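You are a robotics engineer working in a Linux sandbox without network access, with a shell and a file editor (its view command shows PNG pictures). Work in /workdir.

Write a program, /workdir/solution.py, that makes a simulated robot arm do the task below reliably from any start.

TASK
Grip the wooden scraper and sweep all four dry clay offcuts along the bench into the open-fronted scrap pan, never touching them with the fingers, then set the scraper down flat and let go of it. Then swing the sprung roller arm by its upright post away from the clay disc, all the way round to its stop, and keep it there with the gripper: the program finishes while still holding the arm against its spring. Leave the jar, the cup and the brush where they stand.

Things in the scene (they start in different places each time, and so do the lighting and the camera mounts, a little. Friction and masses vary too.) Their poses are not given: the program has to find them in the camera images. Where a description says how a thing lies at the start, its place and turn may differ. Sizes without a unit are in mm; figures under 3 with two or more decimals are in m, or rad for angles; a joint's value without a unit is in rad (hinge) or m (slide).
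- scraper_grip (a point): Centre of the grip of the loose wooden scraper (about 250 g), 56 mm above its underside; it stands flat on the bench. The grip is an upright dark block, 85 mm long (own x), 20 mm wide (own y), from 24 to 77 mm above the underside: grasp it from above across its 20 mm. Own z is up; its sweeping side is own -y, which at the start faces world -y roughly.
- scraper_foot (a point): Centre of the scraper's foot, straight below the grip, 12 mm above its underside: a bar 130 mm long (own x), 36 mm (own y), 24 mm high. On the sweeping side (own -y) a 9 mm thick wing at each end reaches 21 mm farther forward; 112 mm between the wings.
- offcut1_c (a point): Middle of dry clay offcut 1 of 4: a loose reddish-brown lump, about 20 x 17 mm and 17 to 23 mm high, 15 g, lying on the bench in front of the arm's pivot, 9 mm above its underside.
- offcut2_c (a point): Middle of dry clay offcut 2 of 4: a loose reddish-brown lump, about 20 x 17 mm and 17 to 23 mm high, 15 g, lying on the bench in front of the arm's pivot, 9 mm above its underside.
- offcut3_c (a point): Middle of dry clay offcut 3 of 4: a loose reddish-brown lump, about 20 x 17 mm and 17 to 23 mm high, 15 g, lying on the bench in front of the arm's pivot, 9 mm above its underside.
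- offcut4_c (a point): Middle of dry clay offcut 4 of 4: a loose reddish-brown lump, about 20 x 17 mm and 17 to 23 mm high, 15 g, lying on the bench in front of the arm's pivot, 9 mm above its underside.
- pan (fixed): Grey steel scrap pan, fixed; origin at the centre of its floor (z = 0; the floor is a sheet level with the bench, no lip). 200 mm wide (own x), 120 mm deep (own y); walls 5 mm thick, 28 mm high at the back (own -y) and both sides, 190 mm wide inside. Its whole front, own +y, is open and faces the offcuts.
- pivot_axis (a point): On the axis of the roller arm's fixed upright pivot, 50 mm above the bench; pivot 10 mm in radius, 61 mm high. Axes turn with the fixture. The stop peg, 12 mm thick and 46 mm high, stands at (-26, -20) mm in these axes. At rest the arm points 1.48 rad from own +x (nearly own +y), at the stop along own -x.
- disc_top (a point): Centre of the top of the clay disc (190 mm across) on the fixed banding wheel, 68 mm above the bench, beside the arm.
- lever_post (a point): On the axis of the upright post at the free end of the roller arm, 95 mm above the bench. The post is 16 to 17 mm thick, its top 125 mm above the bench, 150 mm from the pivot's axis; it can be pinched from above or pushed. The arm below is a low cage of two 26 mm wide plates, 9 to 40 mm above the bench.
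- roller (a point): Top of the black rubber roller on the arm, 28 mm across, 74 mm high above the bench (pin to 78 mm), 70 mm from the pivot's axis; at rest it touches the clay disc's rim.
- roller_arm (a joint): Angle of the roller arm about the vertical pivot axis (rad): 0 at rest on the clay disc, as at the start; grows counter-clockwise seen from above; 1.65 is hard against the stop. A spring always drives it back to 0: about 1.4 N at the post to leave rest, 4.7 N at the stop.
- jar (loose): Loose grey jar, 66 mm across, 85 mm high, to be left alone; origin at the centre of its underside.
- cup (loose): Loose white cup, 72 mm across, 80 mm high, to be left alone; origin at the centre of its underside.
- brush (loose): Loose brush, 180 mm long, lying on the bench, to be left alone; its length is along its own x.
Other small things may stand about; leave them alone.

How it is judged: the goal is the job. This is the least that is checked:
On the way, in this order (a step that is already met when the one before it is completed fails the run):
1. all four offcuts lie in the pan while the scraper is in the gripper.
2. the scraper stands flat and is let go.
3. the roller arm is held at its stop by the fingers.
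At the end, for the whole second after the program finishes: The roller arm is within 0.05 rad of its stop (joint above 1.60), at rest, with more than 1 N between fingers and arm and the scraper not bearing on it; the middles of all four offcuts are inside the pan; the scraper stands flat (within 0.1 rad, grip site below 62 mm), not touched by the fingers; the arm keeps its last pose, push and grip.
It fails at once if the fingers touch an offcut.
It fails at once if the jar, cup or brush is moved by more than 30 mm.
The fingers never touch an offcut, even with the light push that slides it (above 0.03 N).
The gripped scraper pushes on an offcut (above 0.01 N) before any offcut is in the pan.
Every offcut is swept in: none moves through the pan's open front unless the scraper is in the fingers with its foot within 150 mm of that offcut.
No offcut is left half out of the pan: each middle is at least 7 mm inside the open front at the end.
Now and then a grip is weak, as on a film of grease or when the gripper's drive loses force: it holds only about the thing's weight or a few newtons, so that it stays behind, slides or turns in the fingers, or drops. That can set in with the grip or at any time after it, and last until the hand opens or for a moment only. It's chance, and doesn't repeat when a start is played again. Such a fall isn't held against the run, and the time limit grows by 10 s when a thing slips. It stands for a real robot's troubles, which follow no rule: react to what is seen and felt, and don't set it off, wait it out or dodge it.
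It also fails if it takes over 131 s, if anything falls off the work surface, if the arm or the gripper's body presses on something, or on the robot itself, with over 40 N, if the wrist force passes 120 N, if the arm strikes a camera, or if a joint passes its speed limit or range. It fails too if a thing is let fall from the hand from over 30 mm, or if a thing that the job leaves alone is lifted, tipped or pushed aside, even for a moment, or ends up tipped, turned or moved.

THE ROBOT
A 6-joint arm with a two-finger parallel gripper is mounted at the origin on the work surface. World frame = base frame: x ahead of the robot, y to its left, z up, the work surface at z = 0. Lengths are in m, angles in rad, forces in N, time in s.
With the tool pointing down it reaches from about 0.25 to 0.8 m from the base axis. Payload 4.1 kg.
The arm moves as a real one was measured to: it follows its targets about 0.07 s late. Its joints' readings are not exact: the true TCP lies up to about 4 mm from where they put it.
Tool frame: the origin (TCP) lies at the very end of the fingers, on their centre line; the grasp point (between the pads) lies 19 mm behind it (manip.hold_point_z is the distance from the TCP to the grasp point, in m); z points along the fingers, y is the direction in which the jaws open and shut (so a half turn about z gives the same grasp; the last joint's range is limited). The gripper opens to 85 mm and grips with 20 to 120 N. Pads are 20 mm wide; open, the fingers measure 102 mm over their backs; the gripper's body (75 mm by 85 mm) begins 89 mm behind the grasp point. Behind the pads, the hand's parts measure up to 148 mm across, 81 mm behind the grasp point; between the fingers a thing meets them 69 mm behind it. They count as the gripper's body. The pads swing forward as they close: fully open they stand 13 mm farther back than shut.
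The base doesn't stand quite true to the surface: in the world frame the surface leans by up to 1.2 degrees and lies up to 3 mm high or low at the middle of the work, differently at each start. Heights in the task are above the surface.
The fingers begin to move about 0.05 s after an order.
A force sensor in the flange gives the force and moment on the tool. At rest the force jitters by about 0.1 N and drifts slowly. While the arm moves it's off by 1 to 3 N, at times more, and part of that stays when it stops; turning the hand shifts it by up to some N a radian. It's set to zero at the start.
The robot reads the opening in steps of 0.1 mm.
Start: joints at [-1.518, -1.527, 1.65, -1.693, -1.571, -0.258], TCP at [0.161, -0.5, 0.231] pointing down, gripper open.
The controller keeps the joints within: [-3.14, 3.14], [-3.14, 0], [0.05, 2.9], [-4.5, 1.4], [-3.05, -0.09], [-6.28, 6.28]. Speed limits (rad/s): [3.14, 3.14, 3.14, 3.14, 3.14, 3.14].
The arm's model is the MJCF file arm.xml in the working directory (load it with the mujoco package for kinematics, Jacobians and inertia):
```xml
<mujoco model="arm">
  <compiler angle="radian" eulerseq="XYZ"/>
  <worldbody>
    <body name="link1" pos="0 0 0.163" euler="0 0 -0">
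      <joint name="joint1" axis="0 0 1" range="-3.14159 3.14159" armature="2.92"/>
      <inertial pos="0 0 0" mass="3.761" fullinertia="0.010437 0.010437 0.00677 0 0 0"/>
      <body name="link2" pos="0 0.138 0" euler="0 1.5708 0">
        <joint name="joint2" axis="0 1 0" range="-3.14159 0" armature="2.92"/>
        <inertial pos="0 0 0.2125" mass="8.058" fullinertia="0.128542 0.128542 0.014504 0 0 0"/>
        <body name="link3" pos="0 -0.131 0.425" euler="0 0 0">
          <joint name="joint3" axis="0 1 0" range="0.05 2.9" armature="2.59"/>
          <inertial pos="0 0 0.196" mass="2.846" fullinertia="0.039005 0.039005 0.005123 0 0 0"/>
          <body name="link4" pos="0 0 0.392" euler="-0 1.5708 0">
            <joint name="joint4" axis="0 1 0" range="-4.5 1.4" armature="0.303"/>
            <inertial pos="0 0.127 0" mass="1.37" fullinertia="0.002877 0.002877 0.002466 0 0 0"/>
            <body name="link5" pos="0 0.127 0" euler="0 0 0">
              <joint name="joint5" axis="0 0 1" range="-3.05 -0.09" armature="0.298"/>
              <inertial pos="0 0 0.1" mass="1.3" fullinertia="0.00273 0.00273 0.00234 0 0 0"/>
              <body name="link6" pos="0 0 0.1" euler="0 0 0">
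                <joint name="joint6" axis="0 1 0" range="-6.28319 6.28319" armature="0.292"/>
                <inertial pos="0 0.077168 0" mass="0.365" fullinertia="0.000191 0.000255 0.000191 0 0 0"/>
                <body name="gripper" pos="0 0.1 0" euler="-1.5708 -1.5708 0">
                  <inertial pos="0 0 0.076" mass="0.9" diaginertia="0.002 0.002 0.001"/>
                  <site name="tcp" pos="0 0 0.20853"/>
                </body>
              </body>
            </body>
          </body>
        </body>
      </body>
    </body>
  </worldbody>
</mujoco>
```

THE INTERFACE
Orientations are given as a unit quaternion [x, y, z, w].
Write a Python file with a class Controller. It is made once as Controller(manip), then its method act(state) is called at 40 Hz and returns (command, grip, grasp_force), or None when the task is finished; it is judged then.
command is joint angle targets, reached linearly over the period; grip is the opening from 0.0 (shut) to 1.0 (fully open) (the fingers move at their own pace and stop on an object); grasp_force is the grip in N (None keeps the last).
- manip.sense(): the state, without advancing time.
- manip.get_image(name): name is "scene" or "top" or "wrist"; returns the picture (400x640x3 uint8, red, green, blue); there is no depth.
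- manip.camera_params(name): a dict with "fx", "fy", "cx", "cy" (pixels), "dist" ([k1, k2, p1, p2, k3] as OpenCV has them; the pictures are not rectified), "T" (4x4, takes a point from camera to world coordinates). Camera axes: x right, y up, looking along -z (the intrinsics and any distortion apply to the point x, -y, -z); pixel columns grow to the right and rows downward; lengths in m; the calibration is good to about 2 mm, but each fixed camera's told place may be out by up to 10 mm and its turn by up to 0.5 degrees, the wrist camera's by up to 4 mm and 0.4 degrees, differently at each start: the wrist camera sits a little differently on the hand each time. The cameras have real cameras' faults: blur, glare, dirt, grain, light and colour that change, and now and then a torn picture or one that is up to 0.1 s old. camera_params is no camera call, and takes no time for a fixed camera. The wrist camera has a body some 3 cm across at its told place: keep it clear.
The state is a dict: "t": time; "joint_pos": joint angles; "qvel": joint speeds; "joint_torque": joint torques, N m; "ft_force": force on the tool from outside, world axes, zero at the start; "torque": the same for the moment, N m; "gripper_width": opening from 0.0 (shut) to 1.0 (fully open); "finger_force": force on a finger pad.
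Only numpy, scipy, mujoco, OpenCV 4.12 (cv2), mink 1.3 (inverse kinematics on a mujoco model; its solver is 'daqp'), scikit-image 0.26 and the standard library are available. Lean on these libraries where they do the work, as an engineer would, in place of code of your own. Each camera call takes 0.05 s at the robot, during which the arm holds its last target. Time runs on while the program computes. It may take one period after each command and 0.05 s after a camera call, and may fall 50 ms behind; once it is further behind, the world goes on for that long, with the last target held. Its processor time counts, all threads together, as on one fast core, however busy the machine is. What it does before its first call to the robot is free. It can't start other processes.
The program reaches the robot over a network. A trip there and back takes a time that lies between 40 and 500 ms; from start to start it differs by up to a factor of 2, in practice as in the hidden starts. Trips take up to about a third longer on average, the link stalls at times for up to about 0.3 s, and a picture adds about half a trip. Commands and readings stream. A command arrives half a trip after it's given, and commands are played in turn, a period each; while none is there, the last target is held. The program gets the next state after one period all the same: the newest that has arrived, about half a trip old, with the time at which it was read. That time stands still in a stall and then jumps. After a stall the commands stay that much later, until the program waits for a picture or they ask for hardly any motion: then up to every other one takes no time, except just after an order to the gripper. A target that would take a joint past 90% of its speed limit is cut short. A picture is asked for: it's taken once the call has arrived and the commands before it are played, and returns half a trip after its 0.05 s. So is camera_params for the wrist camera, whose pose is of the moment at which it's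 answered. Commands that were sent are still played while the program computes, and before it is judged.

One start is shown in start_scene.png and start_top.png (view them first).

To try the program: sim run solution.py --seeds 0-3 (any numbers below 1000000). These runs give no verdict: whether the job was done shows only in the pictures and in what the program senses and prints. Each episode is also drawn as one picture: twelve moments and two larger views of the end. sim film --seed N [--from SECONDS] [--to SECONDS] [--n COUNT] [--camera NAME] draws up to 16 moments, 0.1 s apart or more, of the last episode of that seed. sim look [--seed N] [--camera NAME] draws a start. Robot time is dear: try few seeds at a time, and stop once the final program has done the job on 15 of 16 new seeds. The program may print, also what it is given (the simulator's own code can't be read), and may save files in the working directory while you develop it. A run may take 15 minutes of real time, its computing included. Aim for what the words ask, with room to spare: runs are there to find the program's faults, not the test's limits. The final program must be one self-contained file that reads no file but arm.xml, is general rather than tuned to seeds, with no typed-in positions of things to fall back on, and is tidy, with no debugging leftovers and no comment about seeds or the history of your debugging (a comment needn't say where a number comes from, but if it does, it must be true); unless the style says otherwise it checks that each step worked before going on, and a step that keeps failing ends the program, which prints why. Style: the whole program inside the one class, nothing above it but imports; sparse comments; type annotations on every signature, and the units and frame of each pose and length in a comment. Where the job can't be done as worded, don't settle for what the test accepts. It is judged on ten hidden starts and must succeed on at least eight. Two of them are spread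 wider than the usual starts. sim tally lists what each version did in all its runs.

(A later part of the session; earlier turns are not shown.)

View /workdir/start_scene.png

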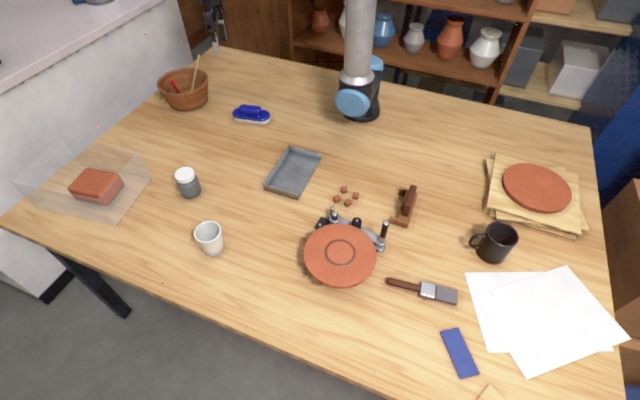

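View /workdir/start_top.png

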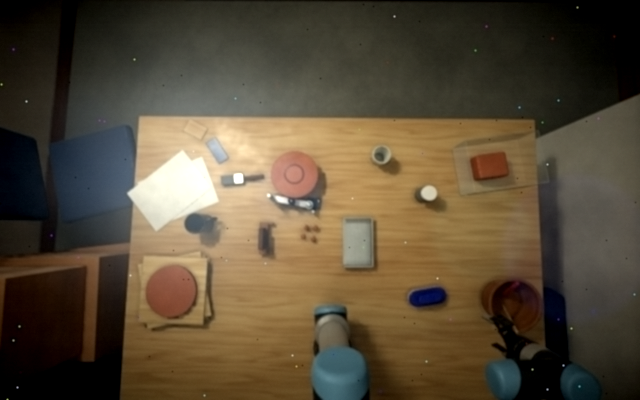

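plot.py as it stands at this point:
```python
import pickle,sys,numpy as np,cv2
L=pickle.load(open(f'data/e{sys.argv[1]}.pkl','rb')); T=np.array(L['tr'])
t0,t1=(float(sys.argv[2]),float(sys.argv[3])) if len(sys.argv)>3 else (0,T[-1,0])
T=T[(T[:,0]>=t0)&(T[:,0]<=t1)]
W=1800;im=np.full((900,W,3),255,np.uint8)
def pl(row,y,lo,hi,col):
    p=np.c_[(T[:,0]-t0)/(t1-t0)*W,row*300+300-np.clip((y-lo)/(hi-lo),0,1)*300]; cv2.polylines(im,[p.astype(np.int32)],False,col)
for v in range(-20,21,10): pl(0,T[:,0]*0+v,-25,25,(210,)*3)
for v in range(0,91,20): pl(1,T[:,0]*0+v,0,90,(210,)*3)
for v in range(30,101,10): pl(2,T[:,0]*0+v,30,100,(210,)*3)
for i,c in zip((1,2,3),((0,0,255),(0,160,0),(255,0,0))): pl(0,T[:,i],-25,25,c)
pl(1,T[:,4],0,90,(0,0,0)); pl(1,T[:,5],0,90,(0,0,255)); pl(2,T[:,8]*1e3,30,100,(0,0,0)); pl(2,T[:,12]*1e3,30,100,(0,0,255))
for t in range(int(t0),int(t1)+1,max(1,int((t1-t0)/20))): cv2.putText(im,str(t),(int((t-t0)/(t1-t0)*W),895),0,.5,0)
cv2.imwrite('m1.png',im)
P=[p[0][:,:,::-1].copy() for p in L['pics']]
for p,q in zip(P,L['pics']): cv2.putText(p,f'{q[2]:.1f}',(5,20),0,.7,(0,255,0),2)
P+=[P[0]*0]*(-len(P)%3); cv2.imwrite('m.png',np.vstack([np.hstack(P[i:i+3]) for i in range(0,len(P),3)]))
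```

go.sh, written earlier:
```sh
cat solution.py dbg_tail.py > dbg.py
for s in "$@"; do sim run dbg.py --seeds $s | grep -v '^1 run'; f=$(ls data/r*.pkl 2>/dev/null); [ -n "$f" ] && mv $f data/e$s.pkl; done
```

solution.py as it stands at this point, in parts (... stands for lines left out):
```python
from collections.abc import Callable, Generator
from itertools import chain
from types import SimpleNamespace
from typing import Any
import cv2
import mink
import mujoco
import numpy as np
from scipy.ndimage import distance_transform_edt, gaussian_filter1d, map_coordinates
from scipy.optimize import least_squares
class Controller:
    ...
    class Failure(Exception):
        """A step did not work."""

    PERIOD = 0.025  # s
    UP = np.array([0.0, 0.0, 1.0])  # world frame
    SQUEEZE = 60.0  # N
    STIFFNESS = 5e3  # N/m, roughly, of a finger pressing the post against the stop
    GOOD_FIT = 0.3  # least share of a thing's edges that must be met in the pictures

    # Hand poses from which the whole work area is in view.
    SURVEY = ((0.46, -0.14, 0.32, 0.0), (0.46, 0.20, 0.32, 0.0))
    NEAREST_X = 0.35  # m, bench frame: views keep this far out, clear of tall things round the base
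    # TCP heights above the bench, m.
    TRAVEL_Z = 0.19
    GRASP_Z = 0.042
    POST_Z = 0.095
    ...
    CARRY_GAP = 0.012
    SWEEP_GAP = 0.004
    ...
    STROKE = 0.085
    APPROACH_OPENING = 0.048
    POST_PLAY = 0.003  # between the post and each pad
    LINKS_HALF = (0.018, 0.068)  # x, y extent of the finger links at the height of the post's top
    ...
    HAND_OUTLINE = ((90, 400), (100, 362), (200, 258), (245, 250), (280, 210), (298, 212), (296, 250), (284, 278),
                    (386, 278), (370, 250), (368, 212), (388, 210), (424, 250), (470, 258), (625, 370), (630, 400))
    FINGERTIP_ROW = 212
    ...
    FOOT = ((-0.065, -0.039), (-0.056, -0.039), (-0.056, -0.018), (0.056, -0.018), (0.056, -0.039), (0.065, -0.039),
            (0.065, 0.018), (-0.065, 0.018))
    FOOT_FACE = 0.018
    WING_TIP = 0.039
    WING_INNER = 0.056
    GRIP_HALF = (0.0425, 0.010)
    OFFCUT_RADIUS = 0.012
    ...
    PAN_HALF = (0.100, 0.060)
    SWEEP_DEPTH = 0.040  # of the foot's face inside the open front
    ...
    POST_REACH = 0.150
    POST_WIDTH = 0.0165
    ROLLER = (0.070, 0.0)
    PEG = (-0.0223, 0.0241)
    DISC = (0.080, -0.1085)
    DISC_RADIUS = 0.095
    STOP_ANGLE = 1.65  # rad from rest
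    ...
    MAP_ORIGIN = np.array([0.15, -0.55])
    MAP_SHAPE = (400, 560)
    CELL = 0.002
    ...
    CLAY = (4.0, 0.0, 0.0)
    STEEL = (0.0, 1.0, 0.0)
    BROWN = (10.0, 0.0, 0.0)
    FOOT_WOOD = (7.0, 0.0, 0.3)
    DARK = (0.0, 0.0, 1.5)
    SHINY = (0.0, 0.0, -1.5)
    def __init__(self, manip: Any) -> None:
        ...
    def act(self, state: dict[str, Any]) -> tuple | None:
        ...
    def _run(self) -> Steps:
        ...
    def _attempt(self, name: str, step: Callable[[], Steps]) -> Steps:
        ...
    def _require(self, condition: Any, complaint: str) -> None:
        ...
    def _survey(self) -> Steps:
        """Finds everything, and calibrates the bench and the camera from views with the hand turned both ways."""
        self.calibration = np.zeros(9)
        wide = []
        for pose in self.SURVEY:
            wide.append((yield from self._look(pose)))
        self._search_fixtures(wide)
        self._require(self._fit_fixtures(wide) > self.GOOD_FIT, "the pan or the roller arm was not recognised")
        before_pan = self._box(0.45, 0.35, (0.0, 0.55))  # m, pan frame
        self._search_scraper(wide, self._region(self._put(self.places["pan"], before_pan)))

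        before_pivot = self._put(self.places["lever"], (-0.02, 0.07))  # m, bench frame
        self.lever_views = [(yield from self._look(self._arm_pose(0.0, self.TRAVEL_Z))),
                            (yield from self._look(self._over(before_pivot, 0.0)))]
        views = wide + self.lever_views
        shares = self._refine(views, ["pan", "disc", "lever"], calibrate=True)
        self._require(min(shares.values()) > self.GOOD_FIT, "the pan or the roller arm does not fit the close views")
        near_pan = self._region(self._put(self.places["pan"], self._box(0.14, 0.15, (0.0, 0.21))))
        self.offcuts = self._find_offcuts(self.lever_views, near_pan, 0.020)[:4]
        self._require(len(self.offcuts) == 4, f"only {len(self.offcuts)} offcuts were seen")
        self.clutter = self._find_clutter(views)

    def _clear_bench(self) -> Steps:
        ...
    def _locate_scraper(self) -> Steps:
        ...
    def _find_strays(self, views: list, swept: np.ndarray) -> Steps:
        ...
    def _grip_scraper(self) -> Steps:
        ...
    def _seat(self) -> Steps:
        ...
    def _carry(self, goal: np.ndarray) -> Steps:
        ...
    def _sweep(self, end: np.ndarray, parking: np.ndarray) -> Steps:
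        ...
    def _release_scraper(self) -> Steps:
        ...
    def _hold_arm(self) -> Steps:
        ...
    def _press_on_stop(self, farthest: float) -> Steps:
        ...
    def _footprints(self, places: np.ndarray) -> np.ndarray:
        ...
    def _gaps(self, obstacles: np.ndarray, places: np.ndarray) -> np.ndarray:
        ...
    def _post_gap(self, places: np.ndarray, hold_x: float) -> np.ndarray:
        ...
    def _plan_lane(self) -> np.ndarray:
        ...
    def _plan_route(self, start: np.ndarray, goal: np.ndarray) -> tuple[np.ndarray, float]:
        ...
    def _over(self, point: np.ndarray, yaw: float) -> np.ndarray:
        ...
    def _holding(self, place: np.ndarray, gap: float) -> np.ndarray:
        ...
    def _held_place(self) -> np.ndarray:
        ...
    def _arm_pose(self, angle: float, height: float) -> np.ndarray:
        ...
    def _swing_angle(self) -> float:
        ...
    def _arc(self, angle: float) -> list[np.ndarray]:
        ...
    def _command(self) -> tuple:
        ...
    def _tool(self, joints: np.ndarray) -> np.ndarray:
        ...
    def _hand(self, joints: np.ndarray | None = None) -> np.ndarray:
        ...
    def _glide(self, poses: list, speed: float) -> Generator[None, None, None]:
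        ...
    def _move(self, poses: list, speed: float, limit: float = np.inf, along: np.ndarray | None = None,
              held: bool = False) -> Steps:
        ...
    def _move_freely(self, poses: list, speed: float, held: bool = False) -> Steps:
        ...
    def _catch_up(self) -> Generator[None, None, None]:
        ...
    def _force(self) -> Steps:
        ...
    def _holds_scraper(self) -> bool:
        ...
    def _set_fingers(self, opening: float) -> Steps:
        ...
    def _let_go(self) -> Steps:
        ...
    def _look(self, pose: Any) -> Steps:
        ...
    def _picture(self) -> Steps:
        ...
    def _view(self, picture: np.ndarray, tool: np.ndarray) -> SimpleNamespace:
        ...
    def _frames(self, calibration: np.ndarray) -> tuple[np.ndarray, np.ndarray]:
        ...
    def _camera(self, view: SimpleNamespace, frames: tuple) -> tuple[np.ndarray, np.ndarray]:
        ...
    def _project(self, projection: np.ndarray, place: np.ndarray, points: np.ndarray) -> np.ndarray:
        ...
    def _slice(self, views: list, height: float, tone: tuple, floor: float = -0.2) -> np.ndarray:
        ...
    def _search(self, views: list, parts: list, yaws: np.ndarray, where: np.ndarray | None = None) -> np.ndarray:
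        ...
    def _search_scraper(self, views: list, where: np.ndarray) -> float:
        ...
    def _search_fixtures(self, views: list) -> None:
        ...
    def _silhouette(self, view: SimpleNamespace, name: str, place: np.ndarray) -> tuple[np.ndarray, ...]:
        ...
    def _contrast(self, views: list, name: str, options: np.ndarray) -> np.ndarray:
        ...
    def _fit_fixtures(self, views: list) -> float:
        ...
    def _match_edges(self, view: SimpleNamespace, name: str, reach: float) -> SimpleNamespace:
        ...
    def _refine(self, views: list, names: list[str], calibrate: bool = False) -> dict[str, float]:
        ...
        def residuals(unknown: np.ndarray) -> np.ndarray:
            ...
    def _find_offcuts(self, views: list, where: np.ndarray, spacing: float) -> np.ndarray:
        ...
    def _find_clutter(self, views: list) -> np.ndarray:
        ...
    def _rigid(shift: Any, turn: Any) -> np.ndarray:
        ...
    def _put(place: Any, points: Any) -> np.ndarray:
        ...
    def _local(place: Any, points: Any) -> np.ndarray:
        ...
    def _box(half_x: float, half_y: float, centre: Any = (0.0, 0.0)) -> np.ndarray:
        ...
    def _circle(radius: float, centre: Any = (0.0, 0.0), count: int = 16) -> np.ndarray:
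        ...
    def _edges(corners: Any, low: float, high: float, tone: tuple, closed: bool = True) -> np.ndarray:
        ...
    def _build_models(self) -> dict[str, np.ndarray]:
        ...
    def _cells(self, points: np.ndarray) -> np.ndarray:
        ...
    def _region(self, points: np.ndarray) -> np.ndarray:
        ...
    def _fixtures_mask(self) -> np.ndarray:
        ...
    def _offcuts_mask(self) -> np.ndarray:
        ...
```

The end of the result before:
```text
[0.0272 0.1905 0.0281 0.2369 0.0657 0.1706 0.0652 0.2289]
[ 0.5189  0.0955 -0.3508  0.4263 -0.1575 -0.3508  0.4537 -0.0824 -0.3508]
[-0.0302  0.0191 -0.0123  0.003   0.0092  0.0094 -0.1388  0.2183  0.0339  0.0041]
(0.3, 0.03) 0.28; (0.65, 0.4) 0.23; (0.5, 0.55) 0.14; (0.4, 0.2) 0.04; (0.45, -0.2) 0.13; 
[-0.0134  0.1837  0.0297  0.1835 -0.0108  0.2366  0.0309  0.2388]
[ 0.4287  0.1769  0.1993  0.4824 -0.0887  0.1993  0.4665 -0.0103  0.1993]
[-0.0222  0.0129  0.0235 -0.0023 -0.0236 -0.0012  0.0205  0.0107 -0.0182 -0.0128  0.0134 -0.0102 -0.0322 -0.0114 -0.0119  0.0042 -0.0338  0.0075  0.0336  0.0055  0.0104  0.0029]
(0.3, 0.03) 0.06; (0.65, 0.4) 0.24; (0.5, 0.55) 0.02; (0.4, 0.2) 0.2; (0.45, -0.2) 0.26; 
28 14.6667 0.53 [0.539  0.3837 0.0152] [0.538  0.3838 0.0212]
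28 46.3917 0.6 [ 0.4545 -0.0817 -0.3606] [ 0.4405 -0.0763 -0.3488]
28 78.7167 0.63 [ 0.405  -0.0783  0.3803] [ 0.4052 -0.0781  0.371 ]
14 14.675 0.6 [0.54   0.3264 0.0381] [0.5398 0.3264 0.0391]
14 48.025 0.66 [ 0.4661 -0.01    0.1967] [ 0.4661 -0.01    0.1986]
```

```bash
cd /workdir; python - <<'E'
s=open('solution.py').read()
def rep(a,b):
    global s
    assert s.count(a)==1,(a,s.count(a)); s=s.replace(a,b)
rep("GOOD_FIT = 0.3 ","GOOD_FIT = 0.35 ")
rep('''        self.offcuts = self._find_offcuts(self.lever_views, near_pan, 0.020)[:4]
''','''        near_pivot = self._region(self._circle(0.22, self.places["lever"][:2]))
        self.offcuts = self._find_offcuts(self.lever_views, near_pan & near_pivot, 0.020)[:4]
''')
open('solution.py','w').write(s)
E
bash go.sh 100 101 102 103 104 105 | grep -v -e _plan_route -e _fit_fix -e _release
```

```text
seed 100: ran (87.63 s, 1.3 s of it while the program computed)
  peaks (forces smoothed over 0.04 s; joint_speed as a share of its limit): {'wrist_N': 29.96, 'joint_speed': 0.6}
  printed:
    5.8 _search_scraper 0.6343701251634359
    11.9 _find_offcuts [ 0.0372  0.2368 -0.0025  0.2321  0.0259  0.1791 -0.014   0.1764]
    11.9 _survey None [ -1.386  -10.3874   6.1186  -1.4348   2.1708   1.9819   3.2023   0.5312  -5.115 ]
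    16.4 _search_scraper 0.6839975191438533
    16.4 _locate_scraper [ 0.4114  0.2991 -0.1706]
    16.4 _plan_lane [ 0.5483  0.0493 -0.2184  0.4894 -0.2159 -0.2184  0.5068 -0.1378 -0.2184]
    22.2 _seat -0.003999999999999976
    The sweep went wrong at 24 s: the scraper stayed behind.
    34.4 _search_scraper 0.6824332307308043
    34.4 _locate_scraper [ 0.4121  0.3014 -0.1759]
    34.4 _plan_lane [ 0.5483  0.0493 -0.2184  0.4894 -0.2159 -0.2184  0.5068 -0.1378 -0.2184]
    40.2 _seat -0.002999999999999975
    41.6 _grip_scraper None 0.0
    46.3 _seat -0.002999999999999975
    51.4 _carry None [0.5483 0.0493 0.0394] [-0.0038  0.007 ]
    60.8 _sweep None
    69.7 _search_scraper 0.6668736525128783
    69.7 _locate_scraper [ 0.5069 -0.1371 -0.2207]
    69.7 _find_offcuts [ 0.0073 -0.0024 -0.0284  0.0095  0.0118  0.0102 -0.0352 -0.0014  0.0005 -0.0133 -0.0216  0.0204  0.0146 -0.0136]
    69.7 _find_strays []
    85.9 _press_on_stop None 1.6956907306099234 4.585367739200592
    Done at 86 s: offcuts in the pan, scraper down, roller arm held at its stop.
seed 100 drawn, picture: /workdir/pics/film_11_100.png
seed 101: ran (71.39 s, 0.96 s of it while the program computed)
  peaks (forces smoothed over 0.04 s; joint_speed as a share of its limit): {'wrist_N': 31.45, 'joint_speed': 0.61}
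  printed:
    5.7 _search_scraper 0.6948764831262958
    11.2 _find_offcuts [ 0.0256  0.1617 -0.0104  0.1637  0.0236  0.2217 -0.0164  0.2177]
    11.2 _survey None [ -3.7198 -25.7483 -23.9829  -2.0725   2.8511   4.5631   0.2234  -1.6593 -10.9081]
    16.0 _search_scraper 0.6341955897694704
    16.0 _locate_scraper [ 0.4082  0.396  -0.1339]
    16.0 _plan_lane [ 0.4725 -0.007  -0.0005  0.4723 -0.2597 -0.0005  0.4724 -0.1797 -0.0005]
    21.7 _seat -0.0009999999999999731
    23.1 _grip_scraper None 0.0
    29.8 _seat -0.001999999999999974
    36.1 _carry None [ 0.4725 -0.007   0.0349] [-0.0026  0.0162]
    45.0 _sweep None
    53.7 _search_scraper 0.7518942111069394
    53.7 _locate_scraper [ 0.4728 -0.1799 -0.0017]
    53.7 _find_offcuts [ 0.0217 -0.0043  0.0217  0.0097 -0.0063  0.0097 -0.0263  0.0117]
    53.7 _find_strays []
    69.7 _press_on_stop None 1.6932256029305968 4.291626960039139
    Done at 70 s: offcuts in the pan, scraper down, roller arm held at its stop.
seed 101 drawn, picture: /workdir/pics/film_12_101.png
seed 102: ran (62.21 s, 0.9 s of it while the program computed)
  peaks (forces smoothed over 0.04 s; joint_speed as a share of its limit): {'wrist_N': 26.73, 'joint_speed': 0.57}
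  printed:
    5.4 _search_scraper 0.6506923027861543
    10.8 _find_offcuts [-0.0171  0.2289  0.0231  0.2284 -0.0165  0.1767  0.0212  0.1821]
    10.8 _survey None [-4.849   7.8036 -6.2992  1.9849 -2.6061  4.3411  1.0311  9.5195 -5.3804]
    14.4 _search_scraper 0.7251874598937935
    14.4 _locate_scraper [ 0.3663  0.2574 -0.2543]
    14.4 _plan_lane [ 0.4903  0.2039 -0.1285  0.4569 -0.0547 -0.1285  0.4672  0.0247 -0.1285]
    19.6 _seat -0.001999999999999974
    20.9 _grip_scraper None 0.0
    23.8 _seat -0.001999999999999974
    28.1 _carry None [0.4903 0.2039 0.0415] [-0.0024  0.001 ]
    36.9 _sweep None
    45.1 _search_scraper 0.48623788819532693
    45.1 _locate_scraper [ 0.4674  0.0255 -0.1289]
    45.1 _find_offcuts [-0.0257  0.0093 -0.0303 -0.0072  0.0127  0.0067  0.0139 -0.0073]
    45.1 _find_strays []
    60.6 _press_on_stop None 1.7002463497050884 4.920226335525513
    Done at 61 s: offcuts in the pan, scraper down, roller arm held at its stop.
seed 102 drawn, picture: /workdir/pics/film_13_102.png
seed 103: ran (80.04 s, 1.31 s of it while the program computed)
  peaks (forces smoothed over 0.04 s; joint_speed as a share of its limit): {'wrist_N': 32.23, 'joint_speed': 0.61}
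  printed:
    5.4 _search_scraper 0.7439133359373762
    10.7 _find_offcuts [-0.0212  0.1937 -0.0253  0.2397  0.015   0.2368  0.0159  0.2039]
    10.7 _survey None [ -4.5886  -6.1118 -13.5375  -3.3455   1.936    5.2262   1.8184  -0.9761  -5.4035]
    14.9 _search_scraper 0.6891494263180822
    14.9 _locate_scraper [ 0.5581  0.2277 -0.5111]
    14.9 _plan_lane [ 0.492  -0.0629  0.2188  0.5507 -0.3271  0.2188  0.5333 -0.249   0.2188]
    20.2 _seat -0.003999999999999976
    21.6 _grip_scraper None 0.0
    The sweep went wrong at 24 s: the hand ran into something.
    30.7 _search_scraper 0.8008916865642437
    30.7 _locate_scraper [ 0.5364  0.1737 -0.3813]
    30.7 _plan_lane [ 0.492  -0.0629  0.2188  0.5507 -0.3271  0.2188  0.5333 -0.249   0.2188]
    35.9 _seat -0.002999999999999975
    37.2 _grip_scraper None 0.0
    41.4 _seat -0.002999999999999975
    46.2 _carry None [ 0.492  -0.0629  0.0406] [0.0009 0.0048]
    55.2 _sweep None
    63.4 _search_scraper 0.7033374418136085
    63.4 _locate_scraper [ 0.5323 -0.2501  0.2184]
    63.4 _find_offcuts [-0.0206  0.003   0.0161  0.0112  0.0297  0.0082 -0.0217 -0.0111 -0.0239  0.016   0.0046  0.0056 -0.0106  0.011   0.0397  0.0162  0.0057  0.0197]
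    63.4 _find_strays []
    78.4 _press_on_stop None 1.6882022303205202 4.482475072145462
    Done at 78 s: offcuts in the pan, scraper down, roller arm held at its stop.
seed 103 drawn, picture: /workdir/pics/film_14_103.png
seed 104: ran (67.08 s, 0.92 s of it while the program computed)
  peaks (forces smoothed over 0.04 s; joint_speed as a share of its limit): {'wrist_N': 38.01, 'joint_speed': 0.57}
  printed:
    5.7 _search_scraper 0.776736854960135
    11.4 _find_offcuts [-0.0202  0.2213  0.0226  0.2224 -0.0156  0.1814  0.0252  0.1821]
    11.4 _survey None [-2.0127 -1.3101 -2.6949  1.9128  0.8474  2.2932  2.4108  7.7143 -3.9643]
    15.4 _search_scraper 0.5678533825320995
    15.4 _locate_scraper [0.3878 0.3218 0.2587]
    15.4 _plan_lane [ 0.5206  0.1722 -0.2141  0.4668 -0.0754 -0.2141  0.4838  0.0028 -0.2141]
    21.0 _seat -0.002999999999999975
    22.4 _grip_scraper None 0.0
    26.2 _seat -0.002999999999999975
    31.5 _carry None [0.5206 0.1722 0.039 ] [-0.008  0.009]
    40.3 _sweep None
    49.0 _search_scraper 0.5817481411376676
    49.0 _locate_scraper [ 0.4851  0.0043 -0.2438]
    49.0 _find_offcuts [ 0.0278  0.0005  0.0229  0.0137  0.0148  0.0038  0.0198 -0.0095]
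    49.0 _find_strays []
    65.4 _press_on_stop None 1.7080170583309497 4.990808665752411
    Done at 65 s: offcuts in the pan, scraper down, roller arm held at its stop.
seed 104 drawn, picture: /workdir/pics/film_15_104.png
seed 105: ran (66.48 s, 1.32 s of it while the program computed)
  peaks (forces smoothed over 0.04 s; joint_speed as a share of its limit): {'wrist_N': 27.73, 'joint_speed': 0.56}
  printed:
    5.7 _search_scraper 0.6230290385027109
    11.6 _find_offcuts [-0.0094  0.2442 -0.0083  0.1862  0.0326  0.2455  0.0257  0.1856]
    11.6 _survey None [-0.4381  0.0594  0.4989 -1.6497 -1.5004  0.0696  2.4496  7.4834 -6.9823]
    15.6 _search_scraper 0.6055149247489193
    15.6 _locate_scraper [ 0.3488  0.3573 -0.2851]
    15.6 _plan_lane [ 0.5023  0.2166  0.0155  0.5066 -0.0599  0.0155  0.5053  0.0201  0.0155]
    21.1 _seat -0.0009999999999999731
    22.6 _grip_scraper None 0.0
    26.4 _seat -0.0009999999999999731
    31.1 _carry None [0.5023 0.2166 0.0412] [-0.0023  0.0021]
    40.4 _sweep None
    48.8 _search_scraper 0.5749416679598198
    48.8 _locate_scraper [0.5065 0.0205 0.0138]
    48.8 _find_offcuts [-0.0091  0.0021  0.015   0.0078  0.037   0.0114 -0.0073 -0.0119 -0.0109  0.0162  0.001   0.01    0.0231  0.0176  0.0028 -0.004 ]
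    48.8 _find_strays []
    64.8 _press_on_stop None 1.6995909451063833 4.870496392250061
    Done at 65 s: offcuts in the pan, scraper down, roller arm held at its stop.
seed 105 drawn, picture: /workdir/pics/film_16_105.png
```

```bash
cd /workdir; python plot.py 100 18 32; cp m1.png a.png; python plot.py 104; cp m.png m2.png;  python plot.py 103 18 30; python -c "
import cv2,numpy as np
cv2.imwrite('m1.png',np.vstack([cv2.imread('a.png'),cv2.imread('m1.png')]))
import pickle
L=pickle.load(open('data/e103.pkl','rb'));print([e[2] for e in L['ev'] if e[0]=='_plan_route'],L['places'])"; sim film --seed 103 --from 21.5 --to 26 --n 8 --camera wrist
```

View /workdir/m1.png

View /workdir/pics/film_15_104.png

```text
[(array([[ 0.55811355,  0.22774695, -0.51107009],
       [ 0.50003558,  0.0824335 , -0.14614833],
       [ 0.49195762, -0.06287994,  0.21877343]]), 0.012), (array([[ 0.53642562,  0.17369386, -0.38132108],
       [ 0.48919162,  0.05540696, -0.08127383],
       [ 0.49195762, -0.06287994,  0.21877343]]), 0.012)] {'lever': array([ 0.62427346, -0.1131177 ,  1.66207152]), 'pan': array([ 0.56675759, -0.36245298,  0.21877343]), 'disc': array([ 0.72564516, -0.02471506, -0.05687586]), 'scraper': array([ 0.53228002, -0.25009629,  0.21835734])}
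picture: /workdir/pics/part_0_103.png
```

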